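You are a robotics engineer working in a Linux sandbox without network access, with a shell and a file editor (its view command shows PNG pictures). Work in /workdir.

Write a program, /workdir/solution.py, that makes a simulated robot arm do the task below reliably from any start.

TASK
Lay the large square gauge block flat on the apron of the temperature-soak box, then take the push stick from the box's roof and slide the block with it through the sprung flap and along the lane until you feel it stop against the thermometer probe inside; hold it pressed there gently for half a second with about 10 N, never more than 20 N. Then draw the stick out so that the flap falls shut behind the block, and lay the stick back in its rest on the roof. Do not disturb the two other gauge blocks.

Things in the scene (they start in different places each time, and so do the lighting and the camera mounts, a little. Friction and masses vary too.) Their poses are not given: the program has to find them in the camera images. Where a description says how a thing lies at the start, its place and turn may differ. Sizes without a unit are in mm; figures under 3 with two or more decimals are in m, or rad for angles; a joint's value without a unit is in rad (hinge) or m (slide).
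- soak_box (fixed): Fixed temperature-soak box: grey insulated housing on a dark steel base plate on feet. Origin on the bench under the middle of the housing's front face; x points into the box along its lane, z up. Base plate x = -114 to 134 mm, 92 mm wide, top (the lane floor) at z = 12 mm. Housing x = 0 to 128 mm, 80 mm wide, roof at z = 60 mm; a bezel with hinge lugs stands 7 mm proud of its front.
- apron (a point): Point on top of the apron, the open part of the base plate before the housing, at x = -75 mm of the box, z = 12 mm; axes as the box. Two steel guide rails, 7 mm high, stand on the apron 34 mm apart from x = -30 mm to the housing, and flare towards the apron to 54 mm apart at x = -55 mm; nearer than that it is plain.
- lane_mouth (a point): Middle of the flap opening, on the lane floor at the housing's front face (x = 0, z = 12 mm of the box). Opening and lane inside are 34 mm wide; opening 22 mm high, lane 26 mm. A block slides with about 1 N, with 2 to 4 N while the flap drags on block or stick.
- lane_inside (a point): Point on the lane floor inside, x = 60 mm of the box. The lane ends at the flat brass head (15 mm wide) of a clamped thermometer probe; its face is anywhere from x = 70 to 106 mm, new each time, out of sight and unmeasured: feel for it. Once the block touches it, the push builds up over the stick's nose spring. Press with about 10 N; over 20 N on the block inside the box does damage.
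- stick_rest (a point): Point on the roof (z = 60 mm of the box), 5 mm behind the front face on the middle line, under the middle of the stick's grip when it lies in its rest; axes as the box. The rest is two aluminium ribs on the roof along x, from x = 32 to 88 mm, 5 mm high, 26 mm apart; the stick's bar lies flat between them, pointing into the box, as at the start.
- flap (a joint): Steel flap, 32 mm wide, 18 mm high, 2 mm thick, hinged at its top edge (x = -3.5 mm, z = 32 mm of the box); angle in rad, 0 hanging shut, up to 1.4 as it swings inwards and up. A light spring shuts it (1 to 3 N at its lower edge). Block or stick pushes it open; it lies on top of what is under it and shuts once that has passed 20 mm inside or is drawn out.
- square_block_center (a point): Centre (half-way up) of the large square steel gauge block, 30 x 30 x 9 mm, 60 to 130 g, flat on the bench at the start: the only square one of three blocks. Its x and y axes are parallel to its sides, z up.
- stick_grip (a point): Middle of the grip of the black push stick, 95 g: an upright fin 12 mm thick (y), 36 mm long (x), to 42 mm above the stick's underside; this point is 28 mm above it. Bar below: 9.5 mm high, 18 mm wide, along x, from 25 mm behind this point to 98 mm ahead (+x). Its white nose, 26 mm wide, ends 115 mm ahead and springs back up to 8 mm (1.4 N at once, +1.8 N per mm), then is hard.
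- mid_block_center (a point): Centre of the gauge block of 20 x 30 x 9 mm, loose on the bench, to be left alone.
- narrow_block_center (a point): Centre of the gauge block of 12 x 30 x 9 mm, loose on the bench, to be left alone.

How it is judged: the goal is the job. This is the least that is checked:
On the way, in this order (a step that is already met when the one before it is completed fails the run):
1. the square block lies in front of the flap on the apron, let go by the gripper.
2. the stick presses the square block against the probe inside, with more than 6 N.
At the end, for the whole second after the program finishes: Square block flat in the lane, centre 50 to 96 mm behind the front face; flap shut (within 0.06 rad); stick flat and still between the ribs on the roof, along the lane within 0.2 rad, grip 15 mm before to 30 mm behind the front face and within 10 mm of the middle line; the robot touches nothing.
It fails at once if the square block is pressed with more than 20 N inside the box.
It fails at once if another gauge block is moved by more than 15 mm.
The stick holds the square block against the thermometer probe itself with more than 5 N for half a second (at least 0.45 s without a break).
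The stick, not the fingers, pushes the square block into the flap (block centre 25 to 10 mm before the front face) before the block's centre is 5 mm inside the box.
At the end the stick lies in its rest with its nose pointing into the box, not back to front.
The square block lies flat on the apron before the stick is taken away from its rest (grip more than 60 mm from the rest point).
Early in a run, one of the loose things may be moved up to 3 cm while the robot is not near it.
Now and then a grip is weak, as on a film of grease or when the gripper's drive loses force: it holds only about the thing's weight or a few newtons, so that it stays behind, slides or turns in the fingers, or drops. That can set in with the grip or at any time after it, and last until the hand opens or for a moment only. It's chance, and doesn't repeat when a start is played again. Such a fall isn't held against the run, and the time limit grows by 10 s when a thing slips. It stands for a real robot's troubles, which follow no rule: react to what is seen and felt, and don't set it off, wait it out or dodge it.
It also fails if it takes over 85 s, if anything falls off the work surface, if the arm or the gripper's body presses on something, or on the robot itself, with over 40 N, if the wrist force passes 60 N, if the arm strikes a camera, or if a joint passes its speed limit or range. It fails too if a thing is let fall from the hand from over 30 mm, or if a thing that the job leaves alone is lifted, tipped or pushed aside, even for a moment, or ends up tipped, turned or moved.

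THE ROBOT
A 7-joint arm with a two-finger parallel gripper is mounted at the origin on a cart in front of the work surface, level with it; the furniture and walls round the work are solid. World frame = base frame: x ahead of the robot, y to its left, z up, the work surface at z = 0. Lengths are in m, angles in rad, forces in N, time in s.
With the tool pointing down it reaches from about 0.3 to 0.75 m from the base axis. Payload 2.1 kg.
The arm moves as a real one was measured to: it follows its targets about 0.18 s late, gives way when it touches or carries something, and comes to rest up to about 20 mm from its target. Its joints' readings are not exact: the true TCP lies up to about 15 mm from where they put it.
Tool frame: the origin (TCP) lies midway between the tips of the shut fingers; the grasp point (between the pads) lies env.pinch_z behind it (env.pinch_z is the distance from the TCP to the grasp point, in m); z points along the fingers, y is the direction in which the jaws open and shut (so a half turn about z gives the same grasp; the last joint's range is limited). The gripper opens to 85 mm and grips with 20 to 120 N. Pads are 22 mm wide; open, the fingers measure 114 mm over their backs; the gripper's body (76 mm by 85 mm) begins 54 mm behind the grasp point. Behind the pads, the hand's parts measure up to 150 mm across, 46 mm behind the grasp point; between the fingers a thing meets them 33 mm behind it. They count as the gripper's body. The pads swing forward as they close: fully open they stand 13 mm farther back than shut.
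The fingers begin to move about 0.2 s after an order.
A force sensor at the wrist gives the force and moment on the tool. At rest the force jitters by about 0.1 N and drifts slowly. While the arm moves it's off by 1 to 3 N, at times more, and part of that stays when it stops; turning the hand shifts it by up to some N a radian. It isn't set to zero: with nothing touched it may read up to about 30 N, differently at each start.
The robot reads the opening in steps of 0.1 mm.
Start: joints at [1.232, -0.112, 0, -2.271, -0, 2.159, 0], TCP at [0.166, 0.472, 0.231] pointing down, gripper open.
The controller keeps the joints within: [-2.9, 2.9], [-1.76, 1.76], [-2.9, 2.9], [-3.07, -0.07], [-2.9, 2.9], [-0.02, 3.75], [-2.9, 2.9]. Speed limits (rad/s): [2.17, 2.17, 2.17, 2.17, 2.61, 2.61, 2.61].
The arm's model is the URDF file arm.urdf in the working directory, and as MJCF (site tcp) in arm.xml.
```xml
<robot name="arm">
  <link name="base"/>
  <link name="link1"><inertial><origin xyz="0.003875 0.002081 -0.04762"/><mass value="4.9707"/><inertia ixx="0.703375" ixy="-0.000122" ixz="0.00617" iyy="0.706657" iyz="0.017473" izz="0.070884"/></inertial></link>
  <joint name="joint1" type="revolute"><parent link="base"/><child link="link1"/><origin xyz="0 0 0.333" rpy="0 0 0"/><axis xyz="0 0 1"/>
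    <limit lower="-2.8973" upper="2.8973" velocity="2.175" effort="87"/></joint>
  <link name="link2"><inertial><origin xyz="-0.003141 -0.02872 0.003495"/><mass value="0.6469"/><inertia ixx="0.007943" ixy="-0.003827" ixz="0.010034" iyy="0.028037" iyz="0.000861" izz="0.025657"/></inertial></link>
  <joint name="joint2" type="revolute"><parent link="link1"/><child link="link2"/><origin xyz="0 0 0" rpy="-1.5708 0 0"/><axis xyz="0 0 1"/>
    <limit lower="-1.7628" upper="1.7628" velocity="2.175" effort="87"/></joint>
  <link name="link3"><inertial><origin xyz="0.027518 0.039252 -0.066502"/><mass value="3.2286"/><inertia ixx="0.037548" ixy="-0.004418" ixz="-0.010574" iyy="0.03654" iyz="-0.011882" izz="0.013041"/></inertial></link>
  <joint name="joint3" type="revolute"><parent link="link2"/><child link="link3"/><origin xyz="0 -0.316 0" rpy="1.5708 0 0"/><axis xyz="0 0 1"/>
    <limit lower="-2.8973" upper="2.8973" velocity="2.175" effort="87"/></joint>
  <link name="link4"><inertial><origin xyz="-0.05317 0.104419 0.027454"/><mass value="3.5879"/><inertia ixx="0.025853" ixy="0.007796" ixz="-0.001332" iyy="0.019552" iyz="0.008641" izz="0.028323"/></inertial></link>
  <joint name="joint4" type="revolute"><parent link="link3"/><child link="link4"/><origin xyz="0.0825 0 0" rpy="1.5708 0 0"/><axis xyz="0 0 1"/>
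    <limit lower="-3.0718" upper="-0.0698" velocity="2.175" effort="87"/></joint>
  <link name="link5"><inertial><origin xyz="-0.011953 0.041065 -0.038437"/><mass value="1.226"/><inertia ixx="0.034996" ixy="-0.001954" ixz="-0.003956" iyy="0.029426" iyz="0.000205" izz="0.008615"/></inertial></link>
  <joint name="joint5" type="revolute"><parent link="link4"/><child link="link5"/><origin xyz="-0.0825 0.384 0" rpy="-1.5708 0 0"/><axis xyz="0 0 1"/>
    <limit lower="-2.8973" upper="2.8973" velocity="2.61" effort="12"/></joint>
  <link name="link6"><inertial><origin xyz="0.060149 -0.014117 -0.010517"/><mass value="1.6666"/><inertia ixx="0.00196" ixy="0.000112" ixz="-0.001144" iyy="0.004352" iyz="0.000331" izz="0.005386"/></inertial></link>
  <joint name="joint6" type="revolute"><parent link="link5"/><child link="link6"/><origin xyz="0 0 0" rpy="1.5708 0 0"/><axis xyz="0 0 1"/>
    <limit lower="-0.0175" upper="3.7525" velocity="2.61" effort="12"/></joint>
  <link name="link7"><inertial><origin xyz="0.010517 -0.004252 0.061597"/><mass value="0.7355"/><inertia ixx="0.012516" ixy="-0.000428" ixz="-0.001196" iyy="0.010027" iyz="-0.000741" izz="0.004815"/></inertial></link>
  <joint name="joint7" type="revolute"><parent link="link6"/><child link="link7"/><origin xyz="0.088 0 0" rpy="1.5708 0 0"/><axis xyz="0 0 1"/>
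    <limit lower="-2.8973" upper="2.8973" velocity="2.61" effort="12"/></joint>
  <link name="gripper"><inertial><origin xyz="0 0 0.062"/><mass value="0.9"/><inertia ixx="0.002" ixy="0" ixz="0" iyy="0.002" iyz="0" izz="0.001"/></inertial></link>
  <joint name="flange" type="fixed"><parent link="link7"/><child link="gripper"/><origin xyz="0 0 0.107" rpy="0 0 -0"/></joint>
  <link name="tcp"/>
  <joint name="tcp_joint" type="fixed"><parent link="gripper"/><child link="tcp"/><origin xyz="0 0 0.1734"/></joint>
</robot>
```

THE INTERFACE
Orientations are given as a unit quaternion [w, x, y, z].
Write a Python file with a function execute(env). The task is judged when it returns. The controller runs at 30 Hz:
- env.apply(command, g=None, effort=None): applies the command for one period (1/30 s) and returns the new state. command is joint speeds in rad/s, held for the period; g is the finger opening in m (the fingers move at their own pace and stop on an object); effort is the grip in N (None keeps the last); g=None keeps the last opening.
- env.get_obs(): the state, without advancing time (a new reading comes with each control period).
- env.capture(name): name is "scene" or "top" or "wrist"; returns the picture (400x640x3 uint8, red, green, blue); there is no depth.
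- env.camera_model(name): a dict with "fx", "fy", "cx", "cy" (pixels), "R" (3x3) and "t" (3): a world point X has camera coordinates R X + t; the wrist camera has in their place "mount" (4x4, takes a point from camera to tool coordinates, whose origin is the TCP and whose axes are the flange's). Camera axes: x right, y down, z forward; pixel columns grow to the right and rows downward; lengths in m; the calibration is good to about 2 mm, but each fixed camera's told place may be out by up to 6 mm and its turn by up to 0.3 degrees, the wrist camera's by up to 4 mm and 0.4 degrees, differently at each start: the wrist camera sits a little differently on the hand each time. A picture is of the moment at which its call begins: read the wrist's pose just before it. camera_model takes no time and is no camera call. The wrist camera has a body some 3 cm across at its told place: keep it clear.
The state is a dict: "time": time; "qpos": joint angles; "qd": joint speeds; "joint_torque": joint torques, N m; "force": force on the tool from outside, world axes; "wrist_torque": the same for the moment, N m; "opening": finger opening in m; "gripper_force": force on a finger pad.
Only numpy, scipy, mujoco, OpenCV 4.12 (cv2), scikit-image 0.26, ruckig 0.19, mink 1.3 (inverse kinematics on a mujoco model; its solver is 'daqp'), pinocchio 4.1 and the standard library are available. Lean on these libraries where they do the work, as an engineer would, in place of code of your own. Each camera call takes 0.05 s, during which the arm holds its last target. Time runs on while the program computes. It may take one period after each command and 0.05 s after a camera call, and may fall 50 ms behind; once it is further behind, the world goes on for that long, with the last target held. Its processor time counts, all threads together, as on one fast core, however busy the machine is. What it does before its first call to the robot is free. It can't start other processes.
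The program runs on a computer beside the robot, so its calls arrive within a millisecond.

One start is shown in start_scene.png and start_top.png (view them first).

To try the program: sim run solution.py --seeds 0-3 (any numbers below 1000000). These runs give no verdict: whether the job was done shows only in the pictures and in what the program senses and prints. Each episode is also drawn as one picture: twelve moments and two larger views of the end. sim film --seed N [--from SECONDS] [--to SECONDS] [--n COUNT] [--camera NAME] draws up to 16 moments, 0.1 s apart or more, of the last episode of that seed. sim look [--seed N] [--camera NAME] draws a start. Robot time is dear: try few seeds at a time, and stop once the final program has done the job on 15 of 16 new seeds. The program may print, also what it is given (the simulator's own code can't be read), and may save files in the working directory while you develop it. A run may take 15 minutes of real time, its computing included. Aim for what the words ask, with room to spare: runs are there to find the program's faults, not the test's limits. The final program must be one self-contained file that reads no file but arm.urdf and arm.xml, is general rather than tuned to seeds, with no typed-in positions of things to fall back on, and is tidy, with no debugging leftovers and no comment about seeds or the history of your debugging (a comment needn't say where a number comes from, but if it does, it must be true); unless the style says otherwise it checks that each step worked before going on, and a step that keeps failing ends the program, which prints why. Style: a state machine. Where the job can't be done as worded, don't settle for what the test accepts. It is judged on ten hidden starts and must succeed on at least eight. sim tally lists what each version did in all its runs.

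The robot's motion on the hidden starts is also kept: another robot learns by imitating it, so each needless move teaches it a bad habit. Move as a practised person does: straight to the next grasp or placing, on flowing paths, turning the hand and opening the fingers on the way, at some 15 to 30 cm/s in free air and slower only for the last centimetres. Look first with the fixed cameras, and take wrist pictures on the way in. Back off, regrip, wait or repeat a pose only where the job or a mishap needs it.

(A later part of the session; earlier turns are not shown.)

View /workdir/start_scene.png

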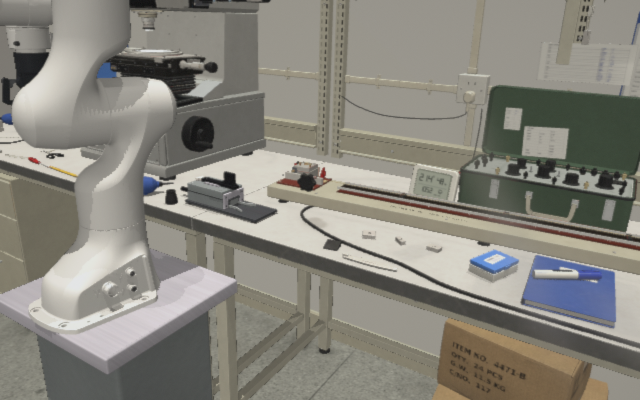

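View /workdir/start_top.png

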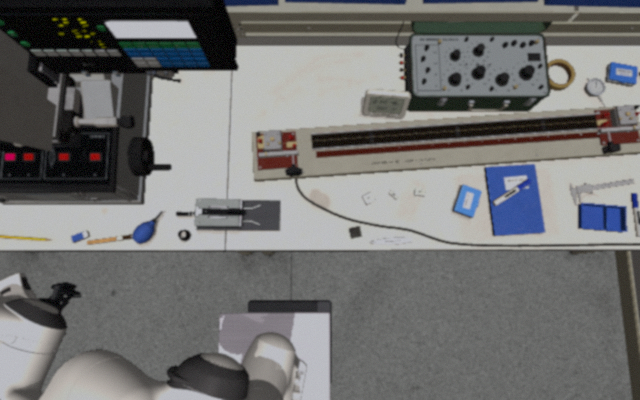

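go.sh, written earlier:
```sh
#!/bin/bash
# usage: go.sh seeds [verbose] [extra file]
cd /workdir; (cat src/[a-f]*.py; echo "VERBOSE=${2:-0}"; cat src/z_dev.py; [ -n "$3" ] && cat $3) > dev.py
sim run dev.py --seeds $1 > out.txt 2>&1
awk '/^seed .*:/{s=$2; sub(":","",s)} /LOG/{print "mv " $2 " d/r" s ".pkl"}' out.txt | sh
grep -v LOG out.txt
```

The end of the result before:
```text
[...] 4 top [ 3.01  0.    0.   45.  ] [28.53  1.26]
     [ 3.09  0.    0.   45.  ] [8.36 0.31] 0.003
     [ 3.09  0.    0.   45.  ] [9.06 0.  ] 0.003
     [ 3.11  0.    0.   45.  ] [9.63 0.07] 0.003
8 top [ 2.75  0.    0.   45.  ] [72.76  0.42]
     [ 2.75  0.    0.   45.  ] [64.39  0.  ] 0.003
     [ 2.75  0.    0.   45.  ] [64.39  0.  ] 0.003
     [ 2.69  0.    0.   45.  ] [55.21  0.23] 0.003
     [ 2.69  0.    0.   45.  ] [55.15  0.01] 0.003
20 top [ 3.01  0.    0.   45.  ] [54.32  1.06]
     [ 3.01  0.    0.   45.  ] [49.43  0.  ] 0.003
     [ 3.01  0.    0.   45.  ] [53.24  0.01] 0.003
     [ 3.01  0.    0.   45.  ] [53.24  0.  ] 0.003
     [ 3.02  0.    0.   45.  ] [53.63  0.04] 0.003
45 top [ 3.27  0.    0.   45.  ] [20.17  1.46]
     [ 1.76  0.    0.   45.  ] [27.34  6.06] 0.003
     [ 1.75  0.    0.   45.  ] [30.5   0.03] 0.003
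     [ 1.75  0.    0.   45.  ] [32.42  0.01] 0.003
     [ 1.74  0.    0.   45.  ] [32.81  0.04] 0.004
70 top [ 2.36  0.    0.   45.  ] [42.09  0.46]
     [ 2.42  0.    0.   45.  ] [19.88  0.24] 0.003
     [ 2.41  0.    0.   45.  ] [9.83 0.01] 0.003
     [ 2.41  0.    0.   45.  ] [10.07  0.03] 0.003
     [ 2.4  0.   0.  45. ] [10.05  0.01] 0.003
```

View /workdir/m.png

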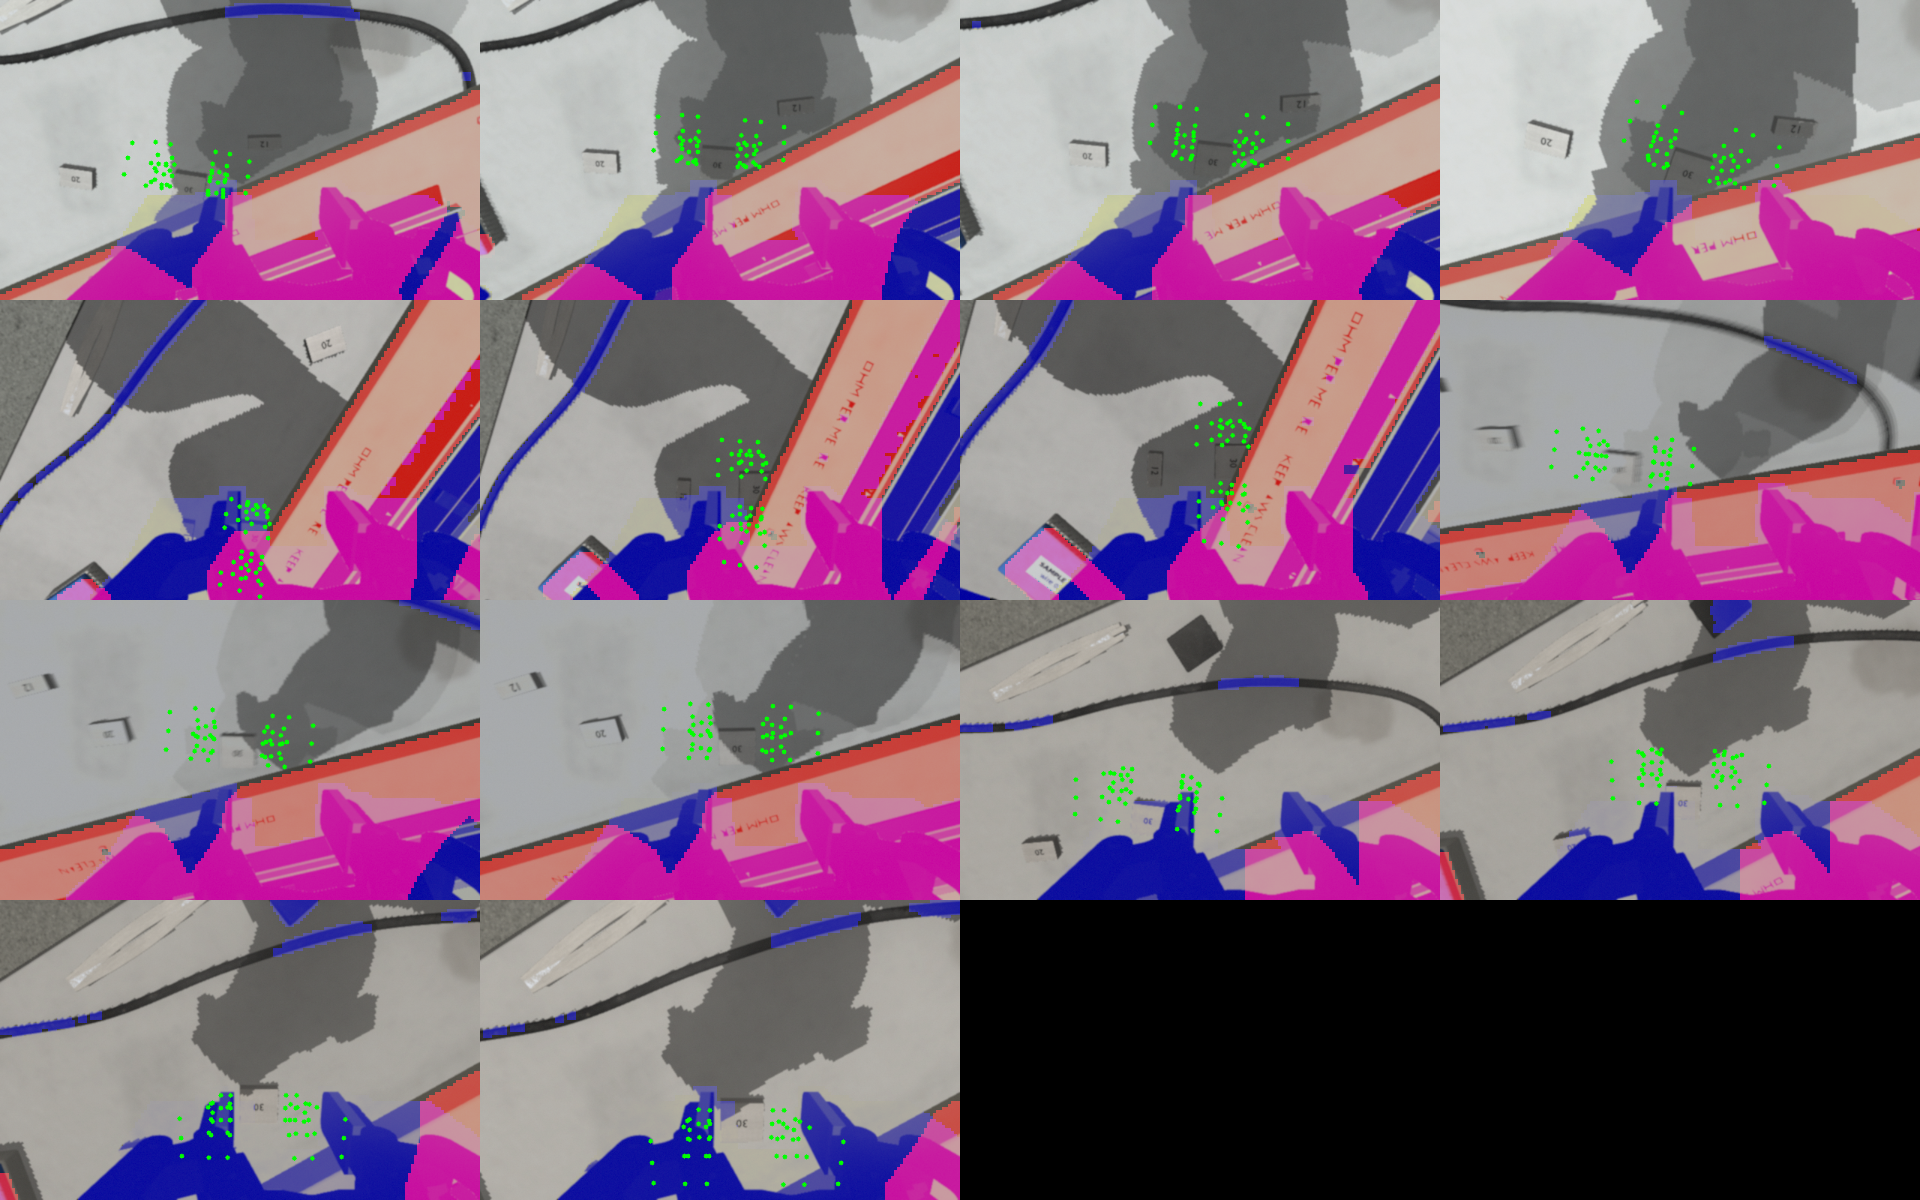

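```bash
cd /workdir; python - <<'E'
from ed import sub
sub('src/d_label.py',('''        """Least distance from each point to the clutter; minus infinity where the picture does not tell."""
''','''        """Least distance from each point to the clutter, and whether the point is in sight."""
'''),('''        return np.where(in_picture(pixels) & (sample(self.known, self.cell(pixels)) > 0), room, -np.inf)
''','''        return room, in_picture(pixels) & (sample(self.known, self.cell(pixels)) > 0)
'''))
sub('src/f_job.py',('''        # The wrist pictures tell the room more exactly than the top camera, which therefore must leave more.
        room = np.max([view.room(upper) for view in self.views] + [np.full(upper.shape[:2], -np.inf)], axis=0)
        room = np.where(np.isfinite(room), room + 5 * MM, self.bench.room(upper[..., :2])[..., 1])
        room = np.where(upper[..., 2] < CLUTTER_HEIGHT, room, 1).min(1)
''','''        room = self.room_round(upper).min(1)
'''),('''    def plan_grasp(''','''    def room_round(self, points):
        """Distance from points above the bench to tall clutter, which is taken to have upright sides."""
        room = self.bench.room(points[..., :2])[..., 1]
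        if self.views:
            lowered = points * [1, 1, 0] + OVERHANG_HEIGHT * UP
            near, in_sight = map(np.array, zip(*[view.room(p) for view in self.views[-3:] for p in (points, lowered)]))
            # The wrist pictures are more exact than the top camera's, so they need less margin.
            near = near + 4 * MM
            room = np.where(in_sight.any(0), np.where(in_sight, near, -1).max(0), np.minimum(room, near.max(0)))
        return np.where((points[..., 2] > OVERHANG_HEIGHT - 3 * MM) & (points[..., 2] < CLUTTER_HEIGHT), room, 1)

    def plan_grasp('''),
("CLUTTER_HEIGHT = 55 * MM","# Clutter near the blocks may be this tall, and may stand this far clear of the bench on its feet.\nCLUTTER_HEIGHT, OVERHANG_HEIGHT = 55 * MM, 20 * MM"),
("""            if self.see_block(shot, 0.08 if self.sightings else 0.12):
""","""            if self.see_block(shot, 0.08 if self.sightings else 0.12):
                self.views.append(ClutterView(shot, scene.camera(shot.q), scene.tool(shot.q), scene.pose["block"]))
"""),
("""            raise Mishap("the square block is not where it was expected")
""","""            raise Mishap("the square block is not where it was expected", "search_block")
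"""),
("""                self.wanted_room += 6 * MM
""",""),
("""        return "place_block"

""",'''        return "pull_block_out" if self.needs_pull(self.grasp.lean) else "place_block"

    def pull_block_out(self):
        """Slide the block away from what overhangs it, to where it can be gripped upright."""
        arm, heading = self.arm, self.grasp.heading
        arm.go(arm.goal + np.r_[self.PULL_OUT * np.array([np.cos(heading), np.sin(heading)]), 0.5 * MM, 0, 0, 0], 0.08, 0.3)
        self.follow(0.1)
        self.back_away()
        return "grasp_block"

    def retry_grasp(self):
        """Try for a grip that leaves more room."""
        self.back_away()
        self.wanted_room += 4 * MM
        return "grasp_block"

'''),
('''    def block_is_placed(self):''','''    def back_away(self):
        """Let go of the block and withdraw along the fingers, to look at it afresh."""
        arm, scene = self.arm, self.scene
        self.let_go("block")
        self.expect_block(scene.pose["block"][:2, 3], angles(scene.pose["block"])[0])
        arm.go(self.withdrawn(CLUTTER_HEIGHT + 25 * MM), 0.13, 0.35)
        self.follow(0.3)

    def withdrawn(self, z):
        """The hand's goal, drawn back along the fingers up to the height z."""
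        goal = self.arm.goal
        axis = frame(goal[:3], *goal[3:])[:3, 2]
        return goal + np.r_[axis * max(z - goal[2], 0) / axis[2], 0, 0, 0]

    def block_is_placed(self):'''),
('''        goal = self.arm.goal
        self.arm.go(np.r_[goal[:2], max(z, goal[2]), goal[3:]], speed, ramp)
''','''        goal = self.arm.goal
        self.arm.go(np.r_[goal[:2], max(z, goal[2]), goal[3:]], speed, ramp)
'''),
('''        hemmed_in = far and self.bench.room(arm.goal[None, None, :2])[0, 0, 1] < 45 * MM
        self.rise_to(CLUTTER_HEIGHT + 4 * MM if hemmed_in else self.CARRY_HEIGHT, 0.13, 0.3)
''','''        hemmed_in = far and self.room_round(np.array([[[*arm.goal[:2], self.CARRY_HEIGHT]]]))[0, 0] < 45 * MM
        arm.go(self.withdrawn(CLUTTER_HEIGHT + 4 * MM if hemmed_in else self.CARRY_HEIGHT), 0.13, 0.3)
'''),
('''"fly_to_block": "search_block", "grasp_block": "search_block", "search_block": "search_block",
''','''"fly_to_block": "search_block", "search_block": "search_block",
                "grasp_block": "retry_grasp", "pull_block_out": "retry_grasp", "retry_grasp": "search_block",
'''))
E
OMP_NUM_THREADS=1 python v5.py
```

```text
66 top [ 2.62  0.15  4.   38.  ] [-7.77 13.27]
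     [ 2.58  0.7   8.   38.  ] [-0.6  40.57] 0.004
     [ 2.57  0.7   8.   45.  ] [ 9.71 23.09] 0.004
     [ 2.57  0.7   8.   45.  ] [ 9.68 23.12] 0.004
     [ 2.58  0.7   4.   45.  ] [ 6.82 23.04] 0.004
35 top [ 1.96  0.    0.   45.  ] [23.22  1.24]
     [ 2.04  0.    0.   45.  ] [-44.35  80.29] 0.004
     [ 3.6  -0.15 -4.   45.  ] [-15.11  53.92] 0.004
     [ 3.61  0.7   8.   38.  ] [ 6.11 22.66] 0.004
44 top [ 3.8   0.15  4.   45.  ] [-8.26 14.34]
     [ 3.87  0.45  0.   45.  ] [ 8.24 12.58] 0.004
     [ 3.82  0.15  4.   38.  ] [ 4.36 10.84] 0.004
     [ 3.81  0.45  0.   45.  ] [10.62 12.37] 0.004
15 top [ 2.88  0.15  4.   45.  ] [4.66 5.66]
     [ 2.88  0.15  4.   45.  ] [14.67  3.  ] 0.003
     [ 2.82  0.15  4.   45.  ] [8.43 4.14] 0.004
     [ 2.85  0.15  4.   45.  ] [9.63 3.36] 0.004
61 top [ 2.88  0.15  4.   45.  ] [3.28 6.01]
     [ 2.89  0.    0.   45.  ] [12.36  0.51] 0.003
     [ 2.88  0.    0.   45.  ] [15.72  0.06] 0.004
     [ 2.87  0.    0.   45.  ] [15.4   0.03] 0.004
1 top [ 2.62  0.    0.   45.  ] [35.93  0.06]
     [ 2.62  0.    0.   45.  ] [41.9  0. ] 0.003
     [ 2.62  0.    0.   45.  ] [46.12  0.  ] 0.004
     [ 2.62  0.    0.   45.  ] [20.64  0.01] 0.004
     [ 2.62  0.    0.   45.  ] [20.61  0.  ] 0.004
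4 top [ 3.01  0.    0.   45.  ] [28.53  1.26]
     [ 3.09  0.    0.   45.  ] [8.36 0.31] 0.003
     [ 3.09  0.    0.   45.  ] [15.95  0.  ] 0.004
     [ 3.11  0.    0.   45.  ] [15.33  0.07] 0.004
8 top [ 2.75  0.    0.   45.  ] [72.76  0.42]
     [ 2.75  0.    0.   45.  ] [63.39  0.  ] 0.003
     [ 2.75  0.    0.   45.  ] [63.39  0.  ] 0.004
     [ 2.69  0.    0.   45.  ] [55.21  0.23] 0.004
     [ 2.69  0.    0.   45.  ] [55.15  0.01] 0.004
20 top [ 3.01  0.    0.   45.  ] [54.32  1.06]
     [ 3.01  0.    0.   45.  ] [58.26  0.  ] 0.004
     [ 3.01  0.    0.   45.  ] [63.33  0.01] 0.004
     [ 3.01  0.    0.   45.  ] [63.82  0.  ] 0.004
     [ 3.02  0.    0.   45.  ] [63.3   0.04] 0.004
45 top [ 3.27  0.    0.   45.  ] [20.17  1.46]
     [ 1.76  0.    0.   45.  ] [36.5   6.06] 0.003
     [ 1.75  0.    0.   45.  ] [36.92  0.03] 0.004
     [ 1.75  0.    0.   45.  ] [36.91  0.01] 0.005
     [ 1.74  0.    0.   45.  ] [36.87  0.04] 0.005
70 top [ 2.36  0.    0.   45.  ] [42.09  0.46]
     [ 2.42  0.    0.   45.  ] [19.88  0.24] 0.003
     [ 2.41  0.    0.   45.  ] [22.05  0.01] 0.004
     [ 2.41  0.    0.   45.  ] [22.    0.03] 0.004
     [ 2.4  0.   0.  45. ] [22.04  0.01] 0.004
```

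```bash
cd /workdir; python - <<'E'
from ed import sub
sub('src/f_job.py',("+ 3 * MM * abs(lean - self.grasp.lean)","+ 5 * MM * abs(lean - self.grasp.lean)"),("+ 6 * MM * pull)","+ 8 * MM * pull)"),
("arm.go(self.block_grasp(height + 10 * MM), 0.1, 0.4, np.inf)","arm.go(self.block_grasp(height + 10 * MM), 0.075 if self.grasp.lean else 0.1, 0.4, np.inf)"))
E
N=200 ./go.sh 66,35
```

```text
seed 66: ran (16.42 s, 0.37 s of it while the program computed)
  peaks (forces smoothed over 0.04 s; joint_speed as a share of its limit): {'wrist_N': 10.28, 'joint_speed': 0.96}
  printed:
      0.0 s  survey
      0.6 s  fly_to_block
      4.0 s  grasp_block
       labels 4.0 30 0.93 0.06 12,-17 | 20 0.93 0.04 -39,-112 | 12 0.91 0.14 -4,67 |
       labels 4.2 30 0.96 0.07 0,1 |
       labels 4.5 30 0.93 0.02 0,1 |
             the hand met something with 13 N
      5.1 s  retry_grasp
      5.8 s  grasp_block
       labels 5.9 30 0.95 0.05 3,1 | 12 0.96 0.17 -14,86 | 20 0.93 0.02 -49,-93 |
       labels 6.1 30 0.87 0.08 0,0 |
       labels 7.1 30 0.96 0.06 1,-0 |
       room [0.009 0.032] [2.582 0.7   0.008 0.038]
             the fingers closed to 21 mm, not 30 mm
      8.4 s  retry_grasp
      9.5 s  grasp_block
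       labels 9.6 30 0.97 0.04 2,-1 | 12 0.96 0.17 -16,85 | 20 0.94 0.00 -52,-94 |
       labels 9.8 30 0.89 0.05 0,0 |
       labels 10.7 30 0.96 0.07 0,-0 |
             the fingers landed on something beside the square block
     11.7 s  retry_grasp
     12.7 s  grasp_block
       labels 12.7 30 0.97 0.04 -0,0 | 20 0.92 0.01 -54,-92 | 12 0.87 0.19 -19,86 |
       labels 13.0 30 0.91 0.06 0,0 |
       labels 13.9 30 0.95 0.08 0,-1 |
             the fingers landed on something beside the square block
    Stopped: grasp_block failed 4 times; the last time, the fingers landed on something beside the square block.
seed 35: ran (33.87 s, 0.42 s of it while the program computed)
  peaks (forces smoothed over 0.04 s; joint_speed as a share of its limit): {'wrist_N': 10.94, 'joint_speed': 1.01}
  printed:
      0.0 s  survey
      0.6 s  fly_to_block
      4.3 s  grasp_block
       labels 4.3 30 0.90 0.04 22,-14 |
       labels 4.5 30 0.93 0.06 0,1 | 12 0.91 0.18 -58,-34 |
       labels 4.8 30 0.97 0.06 -0,1 | 12 0.92 0.16 -59,-34 |
       labels 5.0 30 0.95 0.07 0,0 | 12 0.92 0.20 -58,-35 |
       labels 5.3 30 0.89 0.05 0,0 | 12 0.97 0.19 -58,-34 |
       labels 5.5 30 0.92 0.04 3,-0 | 12 0.95 0.21 -56,-35 |
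       labels 5.8 30 0.92 0.08 -1,-0 | 12 0.95 0.19 -59,-35 |
       labels 6.8 30 0.91 0.05 -5,-2 |
       room [0.006 0.02 ] [3.607 0.7   0.008 0.045]
             the fingers closed to 0 mm, not 30 mm
      8.2 s  retry_grasp
      9.4 s  grasp_block
       labels 9.4 30 0.91 0.10 0,8 |
       labels 9.7 12 0.96 0.18 -57,-42 |
       labels 9.9 30 0.90 0.09 0,1 | 12 0.95 0.18 -57,-41 |
       labels 10.8 30 0.94 0.10 2,2 |
       room [0.012 0.02 ] [3.15  0.7   0.004 0.038]
       offset [-5.311  0.611 -3.444] 0.027360000000000002
     11.9 s  pull_block_out
     13.8 s  grasp_block
       labels 13.8 30 0.94 0.09 -1,0 | 12 0.95 0.16 -24,-42 |
       labels 14.1 30 0.88 0.11 0,-0 | 12 0.96 0.16 -23,-42 |
       labels 14.3 30 0.96 0.04 1,-1 |
       labels 14.9 30 0.97 0.10 1,0 |
       room [0.014 0.   ] [3.146 0.    0.    0.045]
       offset [1.13  0.098 5.226] 0.028272000000000002
     16.0 s  place_block
       touch -0.7443569219918976
     19.8 s  leave_block
       labels 20.1 30 0.97 0.09 1,-1 |
       block in box [-76.931  -0.838  21.   ] 0.007118004523158028
     20.2 s  take_stick
     21.6 s  grip_stick
       held [-1.879  0.    15.294] [ 0.    -0.001  0.   ] [384.517  53.934] [384.115  54.254]
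     22.2 s  line_up
     24.1 s  push
     26.7 s  press
             pressed with 9.6 N, probe at about x = 73 mm
       drag 0.891213234340808 15 [-10.552  -0.082  -2.653]
     28.3 s  draw_out
     29.1 s  lay_back
       touch -0.2765954087283473
     31.7 s  leave_stick
       stick in box True [ 5.148 -1.013 88.   ] [ 0.002 -0.    -0.   ]
       labels 32.5
    Done: the block is in the box and the stick is back in its rest.
seed 35 drawn, picture: /workdir/pics/film_37_35.png
seed 66 drawn, picture: /workdir/pics/film_37_66.png
2 run
```

```bash
cd /workdir; cat > v6.py <<'E'
from show import *
s,t0,t1=sys.argv[1],float(sys.argv[2]),float(sys.argv[3])
c,l,p=load(s); k=Kinematics(); U=np.diag([-1.,1,-1,1])
B=[x for x in p if x['o']['time']<t1][-1]['pose']['block']
for x in l[::2]:
    if t0<x[1]['time']<t1:
        q=np.array(x[1]['qpos']); T=k(q+x[3])[0]@U; W=k(x[2][0]+x[3])[0]@U
        print('%.2f'%x[1]['time'],((T[:3,3]-[*B[:2,3],0])*1e3).round(1),angles(T),'err',((T-W)[:3,3]*1e3).round(1),(np.array(x[1]['force'])-l[100][1]['force']).round(1),np.array(x[1]['qd']).round(1),'%.1f'%(x[1]['opening']*1e3))
E
OMP_NUM_THREADS=1 python v6.py 66 4 8.5; OMP_NUM_THREADS=1 python v6.py 35 4.3 8.3; sim film --seed 35 --from 6.5 --to 8.3 --n 8 --camera wrist
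```

```text
4.07 [-26.2  61.7 123.5] [2.71 0.   0.  ] err [  6.3 -28.8  -3.2] [ 0.5 -0.4  0.1] [-0.3  0.4 -0.   0.6 -0.  -0.1  0.2] 45.0
4.13 [-23.3  47.2 121.9] [2.68 0.   0.  ] err [  3.8 -14.2  -1.3] [0. 0. 0.] [-0.3  0.3  0.   0.4 -0.  -0.   0.1] 45.0
4.20 [-21.3  35.7 120.5] [2.66 0.01 0.  ] err [  3.3 -11.6  -1.1] [ 0.8 -0.5  0.2] [-0.2  0.2  0.   0.1 -0.   0.2  0.1] 45.0
4.32 [-19.4  22.1 118.2] [2.63 0.06 0.  ] err [  3.6 -13.8  -2.1] [2.2 0.  0.5] [-0.1 -0.2 -0.  -0.6 -0.   1.1  0.1] 45.0
4.38 [-20.6  18.9 116.8] [2.62 0.1  0.  ] err [ 1.9 -4.5 -0.3] [1.7 1.1 0.7] [-0.1 -0.3 -0.  -0.7  0.   1.   0. ] 45.0
4.45 [-24.2  19.1 113.8] [2.61 0.14 0.  ] err [-0.4 -1.3 -0.2] [2.6 0.5 4.2] [-0.  -0.4  0.  -1.1 -0.   1.5  0. ] 45.0
4.57 [-41.4  28.   93.5] [2.61 0.23 0.  ] err [-15.4   8.5 -16.3] [ 1.7 -0.8  2.6] [-0.  -0.1 -0.  -1.6 -0.1  2.1  0.1] 45.0
4.63 [-59.3  37.9  72.9] [2.61 0.26 0.  ] err [-27.5  17.  -26.7] [-0.6  1.2 -0.5] [-0.   0.1  0.  -1.3 -0.2  1.6  0.2] 45.0
4.70 [-68.3  46.   56. ] [2.62 0.3  0.  ] err [-34.5  19.3 -33.5] [-7.6  3.8 -3.9] [-0.   0.5  0.2 -0.6  0.3  2.1 -0.2] 45.0
4.77 [-49.   39.6  57.1] [ 2.62  0.41 -0.  ] err [-11.   12.8 -26.7] [-5.   6.5 -7.7] [ 0.4  0.6 -0.2  0.4  1.4  2.1 -1.2] 45.0
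4.83 [-27.1  23.5  67.9] [2.64 0.48 0.02] err [ 15.4  -1.4 -11.7] [ 0.4 -3.6  4.4] [ 0.7  0.3 -0.6  0.6  0.3  0.1 -0.3] 45.0
4.90 [-17.5  24.3  69.8] [2.65 0.5  0.02] err [26.5 -1.  -3.2] [ 4.6 -1.   4. ] [-0.1  0.1  0.3 -0.2 -0.4  0.5  0.9] 45.0
4.97 [-22.9  35.2  61. ] [ 2.61  0.51 -0.  ] err [23.2  7.  -5.3] [6.8 0.4 5.9] [-0.2  0.2  0.3 -0.9 -0.   1.3  0.3] 45.0
5.03 [-43.4  42.7  47.3] [ 2.6   0.54 -0.  ] err [  7.    4.6 -10.1] [-1.5  1.7 -3.1] [-0.1  0.3 -0.  -1.2  0.   2.4  0. ] 45.0
5.10 [-57.7  43.3  45.3] [2.6  0.61 0.01] err [-5.6  1.3 -8.7] [-5.8  1.4 -0.3] [-0.1  0.3  0.  -0.6 -0.2  1.7  0.1] 45.0
5.17 [-62.2  46.   43.3] [2.6  0.63 0.01] err [-10.1   4.  -10.7] [-3.8  3.5 -2.3] [-0.1  0.   0.   0.  -0.3 -0.1  0.2] 45.0
5.23 [-59.8  46.1  43.3] [2.6  0.62 0.  ] err [ -7.7   4.1 -10.6] [-1.4  2.2 -2.1] [ 0.  -0.1 -0.   0.2  0.  -0.4  0. ] 45.0
5.30 [-53.5  42.5  49.6] [2.6  0.62 0.  ] err [-1.4  0.5 -4.3] [ 0.3  0.9 -0.1] [-0.  -0.2  0.   0.2  0.1 -0.1 -0. ] 45.0
5.37 [-48.5  39.6  57.1] [ 2.59  0.64 -0.  ] err [ 3.6 -2.4  3.2] [1.2 0.9 1.6] [ 0.  -0.1  0.   0.   0.  -0.  -0. ] 45.0
5.43 [-47.7  39.7  59.7] [ 2.59  0.64 -0.  ] err [ 4.4 -2.3  5.8] [0.1 1.5 0.7] [ 0.  -0.   0.  -0.1 -0.   0.   0. ] 45.0
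5.50 [-50.   41.4  58.5] [ 2.59  0.64 -0.  ] err [ 2.1 -0.6  4.6] [-0.7  1.4  0.2] [ 0.  -0.   0.  -0.1 -0.  -0.   0. ] 45.0
5.57 [-52.6  42.8  57.4] [ 2.59  0.63 -0.  ] err [-0.3  0.7  3.1] [-0.9  1.8 -0.7] [-0.  -0.1  0.  -0.1  0.  -0.  -0. ] 45.0
5.63 [-54.4  43.5  59.3] [ 2.59  0.63 -0.  ] err [-1.2  0.8  3.5] [-0.3  1.4 -0.5] [ 0.  -0.2 -0.  -0.1  0.  -0.  -0. ] 45.0
5.70 [-56.   44.2  63.7] [ 2.59  0.64 -0.  ] err [-1.1  0.4  5.2] [-0.4  1.2 -0.4] [ 0.  -0.3 -0.  -0.2  0.  -0.1 -0. ] 45.0
5.77 [-58.6  45.7  68.8] [ 2.59  0.64 -0.  ] err [-1.1  0.4  6.2] [-0.5  2.   1. ] [ 0.  -0.4  0.  -0.2  0.  -0.1 -0. ] 45.0
5.83 [-61.8  47.9  73.8] [ 2.59  0.64 -0.  ] err [-1.3  0.8  6.4] [-0.5  1.3  0.7] [ 0.  -0.3  0.  -0.2  0.  -0.1 -0. ] 45.0
5.95 [-66.5  51.1  80.6] [ 2.59  0.64 -0.  ] err [-3.   2.2  8.5] [-0.   2.4  0.8] [ 0.  -0.2  0.  -0.1 -0.  -0.1  0. ] 45.0
6.02 [-67.8  51.8  82.3] [ 2.59  0.64 -0.  ] err [-0.6  0.7  4.2] [-0.6  2.3  1.9] [-0.  -0.1  0.  -0.  -0.  -0.  -0. ] 45.0
6.08 [-67.9  51.9  81.4] [ 2.59  0.63 -0.  ] err [-0.1  0.4  2.1] [-0.4  2.1  0.7] [ 0.   0.1  0.   0.  -0.   0.  -0. ] 45.0
6.20 [-64.8  49.8  77.2] [2.6  0.64 0.  ] err [ 2.3 -1.  -1.9] [-0.4  1.7  0.4] [-0.   0.3 -0.   0.2 -0.1  0.3  0. ] 45.0
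6.27 [-61.6  47.   74.4] [2.6  0.65 0.  ] err [ 1.9 -0.8 -2.1] [-0.7  2.  -0.1] [-0.   0.3 -0.   0.2 -0.   0.3  0. ] 45.0
6.33 [-58.5  43.3  71.2] [2.59 0.66 0.  ] err [ 2.  -1.8 -3. ] [-0.3  1.1 -0.3] [-0.   0.3  0.   0.2  0.   0.3  0. ] 45.0
6.40 [-55.   39.6  68.2] [2.59 0.67 0.  ] err [ 2.2 -2.4 -3.4] [ 0.2 -0.1 -0.3] [-0.   0.4  0.   0.2  0.1  0.3  0. ] 45.0
6.47 [-51.2  36.3  65.3] [2.59 0.68 0.  ] err [ 2.8 -2.3 -3.5] [-0.9  0.6  0.1] [-0.   0.3  0.   0.2  0.   0.2  0. ] 45.0
6.53 [-46.9  33.2  62.5] [2.58 0.68 0.  ] err [ 3.8 -2.  -3.1] [-0.6  1.   0.7] [-0.   0.3 -0.   0.3  0.   0.   0. ] 38.4
6.60 [-42.7  29.7  59.8] [2.58 0.69 0.  ] err [ 4.  -1.8 -3.7] [-0.5  1.3  0.5] [-0.1  0.3 -0.   0.3 -0.1  0.   0. ] 38.0
6.67 [-38.4  25.8  57.3] [2.58 0.69 0.  ] err [ 4.2 -2.1 -3.5] [-0.9  1.6  0.5] [-0.   0.2 -0.   0.3 -0.1 -0.   0. ] 38.0
6.73 [-34.7  22.   54.5] [2.58 0.69 0.  ] err [ 4.1 -3.  -3. ] [-1.3  0.1  0.9] [-0.   0.2 -0.   0.3 -0.  -0.  -0. ] 38.0
6.80 [-31.4  19.5  51.1] [2.58 0.69 0.  ] err [ 4.  -3.  -2.6] [-0.7  1.4  0.1] [ 0.   0.2  0.   0.2 -0.  -0.  -0. ] 38.0
6.87 [-28.5  17.9  47.4] [2.58 0.69 0.  ] err [ 3.8 -2.7 -2.7] [-0.5  1.3  0. ] [-0.   0.2 -0.   0.2 -0.  -0.   0. ] 38.0
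6.93 [-26.   16.5  43.2] [2.58 0.69 0.  ] err [ 3.4 -2.2 -3.2] [-1.1  0.8  0.7] [-0.   0.2  0.   0.2  0.  -0.  -0. ] 38.0
7.00 [-23.5  15.1  39.1] [2.58 0.69 0.  ] err [ 3.  -1.9 -3.6] [-1.1  2.6  0.6] [-0.   0.2 -0.   0.2 -0.  -0.  -0. ] 38.0
7.07 [-20.6  13.5  35.1] [2.58 0.68 0.  ] err [ 3.  -1.6 -3.8] [-0.2  1.5  0.2] [-0.   0.2  0.   0.2 -0.   0.   0. ] 38.0
7.18 [-15.5  10.6  28.6] [2.58 0.68 0.  ] err [ 3.1 -1.4 -3.5] [0.1 1.9 0.2] [-0.   0.2 -0.   0.2  0.  -0.  -0. ] 38.0
7.25 [-13.2   9.3  25.6] [2.58 0.68 0.  ] err [ 2.9 -1.  -3. ] [ 0.2  1.8 -0.1] [-0.   0.2 -0.   0.2 -0.  -0.   0. ] 38.0
7.32 [-11.3   8.5  23.3] [2.58 0.68 0.  ] err [ 2.6 -0.5 -2.5] [-0.2  1.3  0.1] [-0.   0.1 -0.   0.1 -0.1 -0.   0. ] 38.0
7.38 [-9.9  7.8 21.4] [2.58 0.68 0.  ] err [ 2.3 -0.2 -2.2] [ 0.3  1.4 -0.3] [-0.   0.1 -0.   0.1 -0.1 -0.   0. ] 38.0
7.45 [-9.2  6.7 19.9] [2.58 0.68 0.  ] err [ 1.8 -0.5 -2. ] [-0.9  1.3 -0.3] [-0.   0.1 -0.   0.1 -0.  -0.   0. ] 38.0
7.52 [-8.4  5.5 18.4] [2.58 0.68 0.  ] err [ 1.3 -0.9 -1.8] [-1.4  1.6  0.4] [-0.   0.1 -0.   0.1  0.   0.   0. ] 38.0
7.58 [-7.2  4.7 16.8] [2.58 0.68 0.  ] err [ 1.3 -0.9 -1.6] [-0.8  1.9 -0. ] [ 0.   0.1 -0.   0.1  0.  -0.  -0. ] 38.0
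7.65 [-6.2  4.2 15.2] [2.58 0.68 0.  ] err [ 0.9 -0.6 -1.4] [-5.   2.8  3.8] [ 0.   0.1 -0.   0.   0.   0.  -0. ] 38.0
7.72 [-6.4  4.1 14.4] [2.58 0.68 0.  ] err [-0.5  0.1 -0.5] [-3.8  2.1  2.9] [-0.  0. -0.  0.  0.  0. -0.] 38.0
7.78 [-6.3  4.  14.3] [2.58 0.68 0.  ] err [-1.4  0.6  0.7] [-4.3  2.4  3. ] [ 0.  0. -0.  0.  0. -0. -0.] 38.0
7.85 [-6.3  4.  14.3] [2.58 0.68 0.  ] err [-1.9  0.9  1.4] [-4.3  2.4  3. ] [ 0.  0.  0.  0. -0. -0.  0.] 38.0
7.92 [-6.3  4.  14.3] [2.58 0.68 0.  ] err [-2.   1.   1.6] [-4.2  2.6  2.9] [ 0. -0. -0.  0.  0.  0.  0.] 38.0
7.98 [-6.3  4.  14.3] [2.58 0.68 0.  ] err [-2.   1.   1.7] [-4.2  2.4  3. ] [ 0. -0. -0.  0.  0.  0. -0.] 38.0
8.05 [-6.3  4.  14.3] [2.58 0.68 0.  ] err [-2.   1.   1.6] [-4.3  2.5  2.8] [-0.  0. -0.  0. -0.  0.  0.] 38.0
8.12 [-6.   3.9 14.2] [2.58 0.68 0.  ] err [-1.7  0.9  1.5] [-1.2  1.2  0.7] [-0.  0. -0.  0. -0.  0.  0.] 29.6
8.18 [-5.   3.3 14.7] [2.58 0.68 0.  ] err [-0.7  0.3  2. ] [-0.3  1.7  0.6] [-0.  0.  0.  0.  0. -0. -0.] 23.4
8.25 [-4.4  3.  14.6] [2.58 0.69 0.  ] err [-0.1 -0.1  2. ] [-1.   1.7  1.7] [ 0.  0.  0.  0. -0. -0. -0.] 21.9
8.32 [-4.1  2.8 14.7] [2.58 0.69 0.  ] err [ 0.2 -0.2  2. ] [-1.   1.5  1.1] [ 0.  0. -0.  0. -0. -0.  0.] 21.4
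8.38 [-4.1  2.8 14.7] [2.58 0.69 0.  ] err [ 0.2 -0.3  2. ] [-1.1  1.5  1.5] [-0. -0.  0. -0. -0.  0.  0.] 21.2
8.45 [-4.1  2.8 14.7] [2.58 0.69 0.  ] err [ 0.2 -0.3  2. ] [-1.   1.4  1.8] [ 0.  0. -0. -0.  0. -0. -0.] 21.1
4.38 [-34.2  56.9 122.8] [2.08 0.   0.  ] err [  7.6 -28.9  -3.3] [ 0.3 -1.9 -0.3] [-0.2  0.6 -0.   0.8 -0.  -0.3  0.4] 45.0
4.45 [-30.   42.4 121.4] [2.04 0.   0.  ] err [  3.9 -14.7  -1.6] [ 0.6 -2.   0.4] [-0.2  0.5  0.   0.7  0.  -0.2  0.2] 45.0
4.52 [-26.   30.5 120. ] [2.02 0.   0.  ] err [  3.8 -12.4  -1.4] [ 1.2 -1.7  0.1] [-0.1  0.5 -0.   0.7  0.  -0.2  0.1] 45.0
4.63 [-18.2  14.5 117. ] [2. 0. 0.] err [  7.6 -16.1  -3.1] [ 0.1 -0.8  1.3] [-0.1  0.4 -0.   0.6 -0.  -0.2 -0.1] 45.0
4.70 [-13.5   7.9 113.9] [2.01 0.   0.  ] err [ 4.3 -6.6 -2.9] [ 0.3 -1.   0.4] [-0.   0.4  0.   0.5  0.  -0.1 -0.2] 45.0
4.77 [ -9.3   3.  109.5] [2.03 0.   0.  ] err [ 3.9 -5.2 -4. ] [ 0.2 -0.5  0.8] [-0.   0.4  0.   0.4 -0.  -0.  -0.4] 45.0
4.88 [-3.6 -1.4 98. ] [ 2.08 -0.    0.  ] err [  5.1  -5.2 -10.7] [0.9 0.4 1.4] [ 0.   0.3 -0.   0.2  0.   0.  -0.5] 45.0
4.95 [-1.7 -2.5 90.1] [ 2.11 -0.    0.  ] err [ 0.9 -2.2 -7.5] [ 1.  -0.2  0.9] [-0.   0.2 -0.   0.1  0.   0.2 -0.4] 45.0
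5.02 [-0.1 -3.4 82.6] [2.14 0.   0.  ] err [ 0.6 -1.8 -7.8] [ 2.  -1.2 -0.6] [ 0.   0.1  0.  -0.2 -0.1  0.4 -0.4] 45.0
5.13 [ 1.3 -6.2 72.6] [ 2.21  0.05 -0.  ] err [  1.5  -3.9 -10.5] [ 0.7 -1.  -0.4] [-0.  -0.2 -0.  -0.8 -0.2  1.2 -0.6] 45.0
5.20 [ 0.9 -8.2 70.5] [ 2.25  0.09 -0.  ] err [ 3.6 -4.5 -0.4] [ 1.   0.9 -0.9] [-0.  -0.4  0.  -0.8 -0.2  1.1 -0.6] 45.0
5.27 [ -0.3 -11.4  71.4] [ 2.31  0.14 -0.  ] err [ 5.4 -6.3  6.2] [2.3 0.7 0.7] [-0.1 -0.5 -0.  -1.2 -0.1  1.6 -0.9] 45.0
5.38 [-10.4 -16.5  70.3] [ 2.42  0.26 -0.01] err [-0.6 -9.5  9.5] [ 2.5 -2.6  2.7] [-0.2 -0.5 -0.  -1.6  0.8  2.1 -1.6] 45.0
5.45 [-27.  -12.6  60.8] [ 2.46  0.3  -0.01] err [-8.2 -1.3  3.2] [-1.1 -4.   2.3] [-0.1 -0.4 -0.1 -1.5  0.9  1.5 -1.5] 45.0
5.52 [-40.5   1.5  47.3] [ 2.51  0.33 -0.01] err [-15.7  15.6 -10.3] [-11.9  -5.1  -7.1] [ 0.5 -0.2 -0.  -1.4  1.6  2.1 -2.1] 45.0
5.63 [-28.6  23.7  43.1] [ 2.55  0.42 -0.02] err [  2.6  40.2 -14. ] [ 0.2  7.4 -2.9] [ 0.2  0.1  0.2  0.1  2.3  0.2 -1.9] 45.0
5.70 [-27.4  16.   47.9] [ 2.54  0.44 -0.04] err [ 13.2  36.7 -10.4] [ 2.7 10.3 -1.3] [-0.3 -0.  -0.   0.4  1.5 -0.3 -1.3] 45.0
5.77 [-36.3 -10.   56.4] [ 2.49  0.44 -0.08] err [ 8.4 12.6 -2.7] [1.8 3.6 1.4] [-0.8 -0.  -0.1  0.7  1.8 -1.3 -1.8] 45.0
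5.88 [-73.3 -41.3  56.9] [ 2.42  0.37 -0.26] err [-25.8 -17.3  -3.2] [-4.3 -8.1 -0.4] [-1.1  0.1 -0.1  0.5  2.1 -2.6 -2.5] 45.0
5.95 [-88.7 -42.   53.4] [ 2.41  0.35 -0.38] err [-38.1 -16.8  -7.3] [-8.5 -9.4 -0.1] [-0.8  0.2 -0.   0.3  1.4 -1.8 -1.8] 45.0
6.02 [-88.7 -36.9  52.5] [ 2.41  0.37 -0.48] err [-37.6 -11.6  -8.4] [-8.6 -5.9 -2.2] [-0.3  0.3  0.   0.3  1.9 -1.  -2. ] 45.0
6.08 [-74.6 -32.   54.4] [ 2.45  0.44 -0.53] err [-23.6  -6.9  -6.6] [-5.9 -1.4 -3.7] [ 0.   0.3  0.1  0.4  0.6 -0.5 -2.2] 45.0
6.15 [-61.4 -25.6  54.8] [ 2.61  0.51 -0.49] err [-10.9  -0.7  -6.3] [-2.  -1.8 -2.9] [ 0.   0.3  0.1  0.5 -0.7 -0.5 -2. ] 45.0
6.22 [-52.3 -21.   55.6] [ 2.8   0.56 -0.41] err [-2.3  3.7 -5.5] [-0.4 -0.9 -4. ] [ 0.   0.2  0.   0.5 -0.5 -0.5 -1.9] 45.0
6.28 [-46.1 -20.1  57.8] [ 2.97  0.62 -0.34] err [ 3.4  4.3 -3.2] [-1.2 -3.7 -3.3] [-0.   0.2 -0.1  0.4 -0.1 -0.4 -2.1] 45.0
6.35 [-43.7 -20.9  58.3] [-3.13  0.67 -0.25] err [ 4.8  3.  -1.7] [-2.7 -3.  -1.4] [-0.   0.2 -0.1  0.3 -0.2 -0.3 -2.2] 45.0
6.42 [-44.3 -21.3  56. ] [-2.93  0.69 -0.14] err [ 2.6  1.9 -2.3] [-3.4 -3.9 -1.5] [-0.   0.2 -0.   0.2 -0.3 -0.2 -2.2] 45.0
6.48 [-43.5 -21.   52.5] [-2.78  0.7  -0.05] err [ 1.1  1.  -3. ] [-3.5 -4.2 -1.5] [ 0.   0.2 -0.   0.2 -0.  -0.1 -1. ] 45.0
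6.55 [-40.9 -20.1  48.6] [-2.73  0.7  -0.03] err [ 0.9  0.5 -3.5] [-2.8 -5.2 -2.4] [ 0.1  0.2  0.   0.2 -0.   0.  -0.2] 45.0
6.62 [-37.7 -18.3  44.4] [-2.71  0.7  -0.02] err [ 1.2  0.9 -3.9] [-1.9 -5.4 -2.9] [ 0.1  0.2  0.   0.1 -0.   0.  -0.2] 45.0
6.68 [-34.1 -15.6  40. ] [-2.69  0.7  -0.01] err [ 1.9  2.1 -4.4] [-1.7 -5.5 -3.7] [ 0.1  0.1  0.   0.1  0.1  0.1 -0.2] 45.0
6.75 [-30.4 -13.2  35.8] [-2.68  0.7  -0.  ] err [ 2.7  3.1 -4.8] [-1.8 -4.3 -3.5] [ 0.1  0.1  0.   0.1  0.1  0.1 -0.1] 45.0
6.82 [-27.2 -11.3  31.6] [-2.68  0.7  -0.  ] err [ 3.   3.6 -5.1] [-2.4 -3.4 -2.7] [ 0.1  0.1 -0.   0.1  0.1  0.1 -0. ] 45.0
6.93 [-22.5  -9.   25.3] [-2.68  0.7  -0.  ] err [ 4.8  4.5 -7.6] [-1.4 -4.4 -2.5] [ 0.1  0.1  0.   0.1  0.1  0.1 -0. ] 45.0
7.00 [-20.2  -8.4  22.5] [-2.68  0.7  -0.  ] err [ 2.1  2.6 -3.9] [-1.9 -4.5 -2.2] [ 0.   0.1 -0.   0.1  0.1  0.  -0. ] 45.0
7.07 [-18.9  -8.1  20.2] [-2.68  0.7  -0.  ] err [ 1.2  1.7 -2.9] [-2.2 -5.2 -1.9] [ 0.   0.1  0.   0.1  0.   0.  -0.1] 45.0
7.13 [-18.7  -8.1  18.2] [-2.68  0.7   0.  ] err [ 0.1  1.1 -2.4] [-2.  -5.2 -2.1] [-0.   0.1 -0.   0.   0.  -0.  -0.1] 45.0
7.20 [-18.9  -8.   16.4] [-2.68  0.7   0.  ] err [-0.4  0.9 -2.3] [-2.  -4.1 -2.9] [-0.   0.1  0.   0.   0.  -0.  -0. ] 45.0
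7.27 [-18.8  -7.9  14.8] [-2.67  0.7   0.  ] err [-0.3  0.9 -2.1] [-2.3 -4.6 -2.5] [ 0.   0.1 -0.   0.   0.   0.  -0. ] 45.0
7.33 [-18.4  -7.7  13.3] [-2.67  0.7  -0.  ] err [ 0.   1.  -1.9] [-2.4 -4.4 -2.5] [ 0.   0.1 -0.   0.   0.   0.  -0. ] 45.0
7.40 [-17.1  -7.1  11.8] [-2.68  0.7  -0.  ] err [ 0.5  1.1 -1.6] [-2.2 -4.7 -2.1] [ 0.   0.1  0.   0.   0.   0.  -0. ] 45.0
7.47 [-15.7  -6.6  10.4] [-2.68  0.7  -0.  ] err [ 0.8  1.  -1.3] [-2.3 -4.4 -2.2] [0.  0.1 0.  0.  0.  0.  0. ] 45.0
7.53 [-14.9  -6.5   9.6] [-2.68  0.7  -0.  ] err [ 0.5  0.5 -0.5] [-6.3 -4.   1.5] [-0. -0. -0. -0. -0. -0. -0.] 45.0
7.60 [-14.9  -6.7   9.7] [-2.68  0.7   0.  ] err [-0.3 -0.   0.5] [-5.3 -3.4 -0.2] [-0. -0.  0. -0.  0.  0. -0.] 45.0
7.67 [-14.9  -6.7   9.6] [-2.68  0.7   0.  ] err [-0.7 -0.2  0.9] [-5.4 -3.3  0.3] [-0.  0. -0. -0. -0. -0. -0.] 45.0
7.73 [-14.9  -6.7   9.7] [-2.68  0.7   0.  ] err [-0.7 -0.2  1. ] [-5.4 -3.5  0.2] [-0.  0.  0. -0.  0.  0.  0.] 45.0
7.80 [-14.9  -6.7   9.7] [-2.68  0.7   0.  ] err [-0.7 -0.2  1. ] [-5.4 -3.5  0.4] [ 0.  0. -0.  0.  0. -0.  0.] 45.0
7.87 [-14.9  -6.8   9.7] [-2.68  0.7   0.  ] err [-0.7 -0.3  1.1] [-2.2 -5.2 -2.2] [-0.  0. -0.  0. -0. -0. -0.] 41.5
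7.93 [-14.9  -6.7   9.6] [-2.68  0.7   0.  ] err [-0.6 -0.2  1. ] [-2.  -4.5 -2.3] [ 0.  0.  0. -0.  0. -0. -0.] 31.7
8.00 [-14.9  -6.6   9.4] [-2.68  0.7   0.  ] err [-0.7 -0.1  0.8] [-2.1 -4.9 -2.4] [-0.  0. -0.  0.  0.  0.  0.] 21.8
8.07 [-14.9  -6.6   9.3] [-2.68  0.7  -0.  ] err [-0.7 -0.1  0.7] [-2.4 -5.  -2.6] [ 0.  0. -0. -0. -0. -0.  0.] 11.7
8.13 [-14.9  -6.6   9.3] [-2.68  0.7  -0.  ] err [-0.7 -0.1  0.7] [-2.5 -4.7 -2.1] [ 0. -0.  0.  0. -0. -0.  0.] 1.7
8.20 [-14.9  -6.6   9.4] [-2.68  0.7   0.  ] err [-0.7 -0.1  0.8] [-2.6 -4.8 -1.7] [-0.  0.  0.  0.  0. -0. -0.] 0.1
8.27 [-14.9  -6.6   9.4] [-2.68  0.7   0.  ] err [-0.6 -0.1  0.8] [-2.8 -4.8 -1.8] [-0. -0.  0.  0.  0.  0.  0.] 0.1
picture: /workdir/pics/part_2_35.png
```

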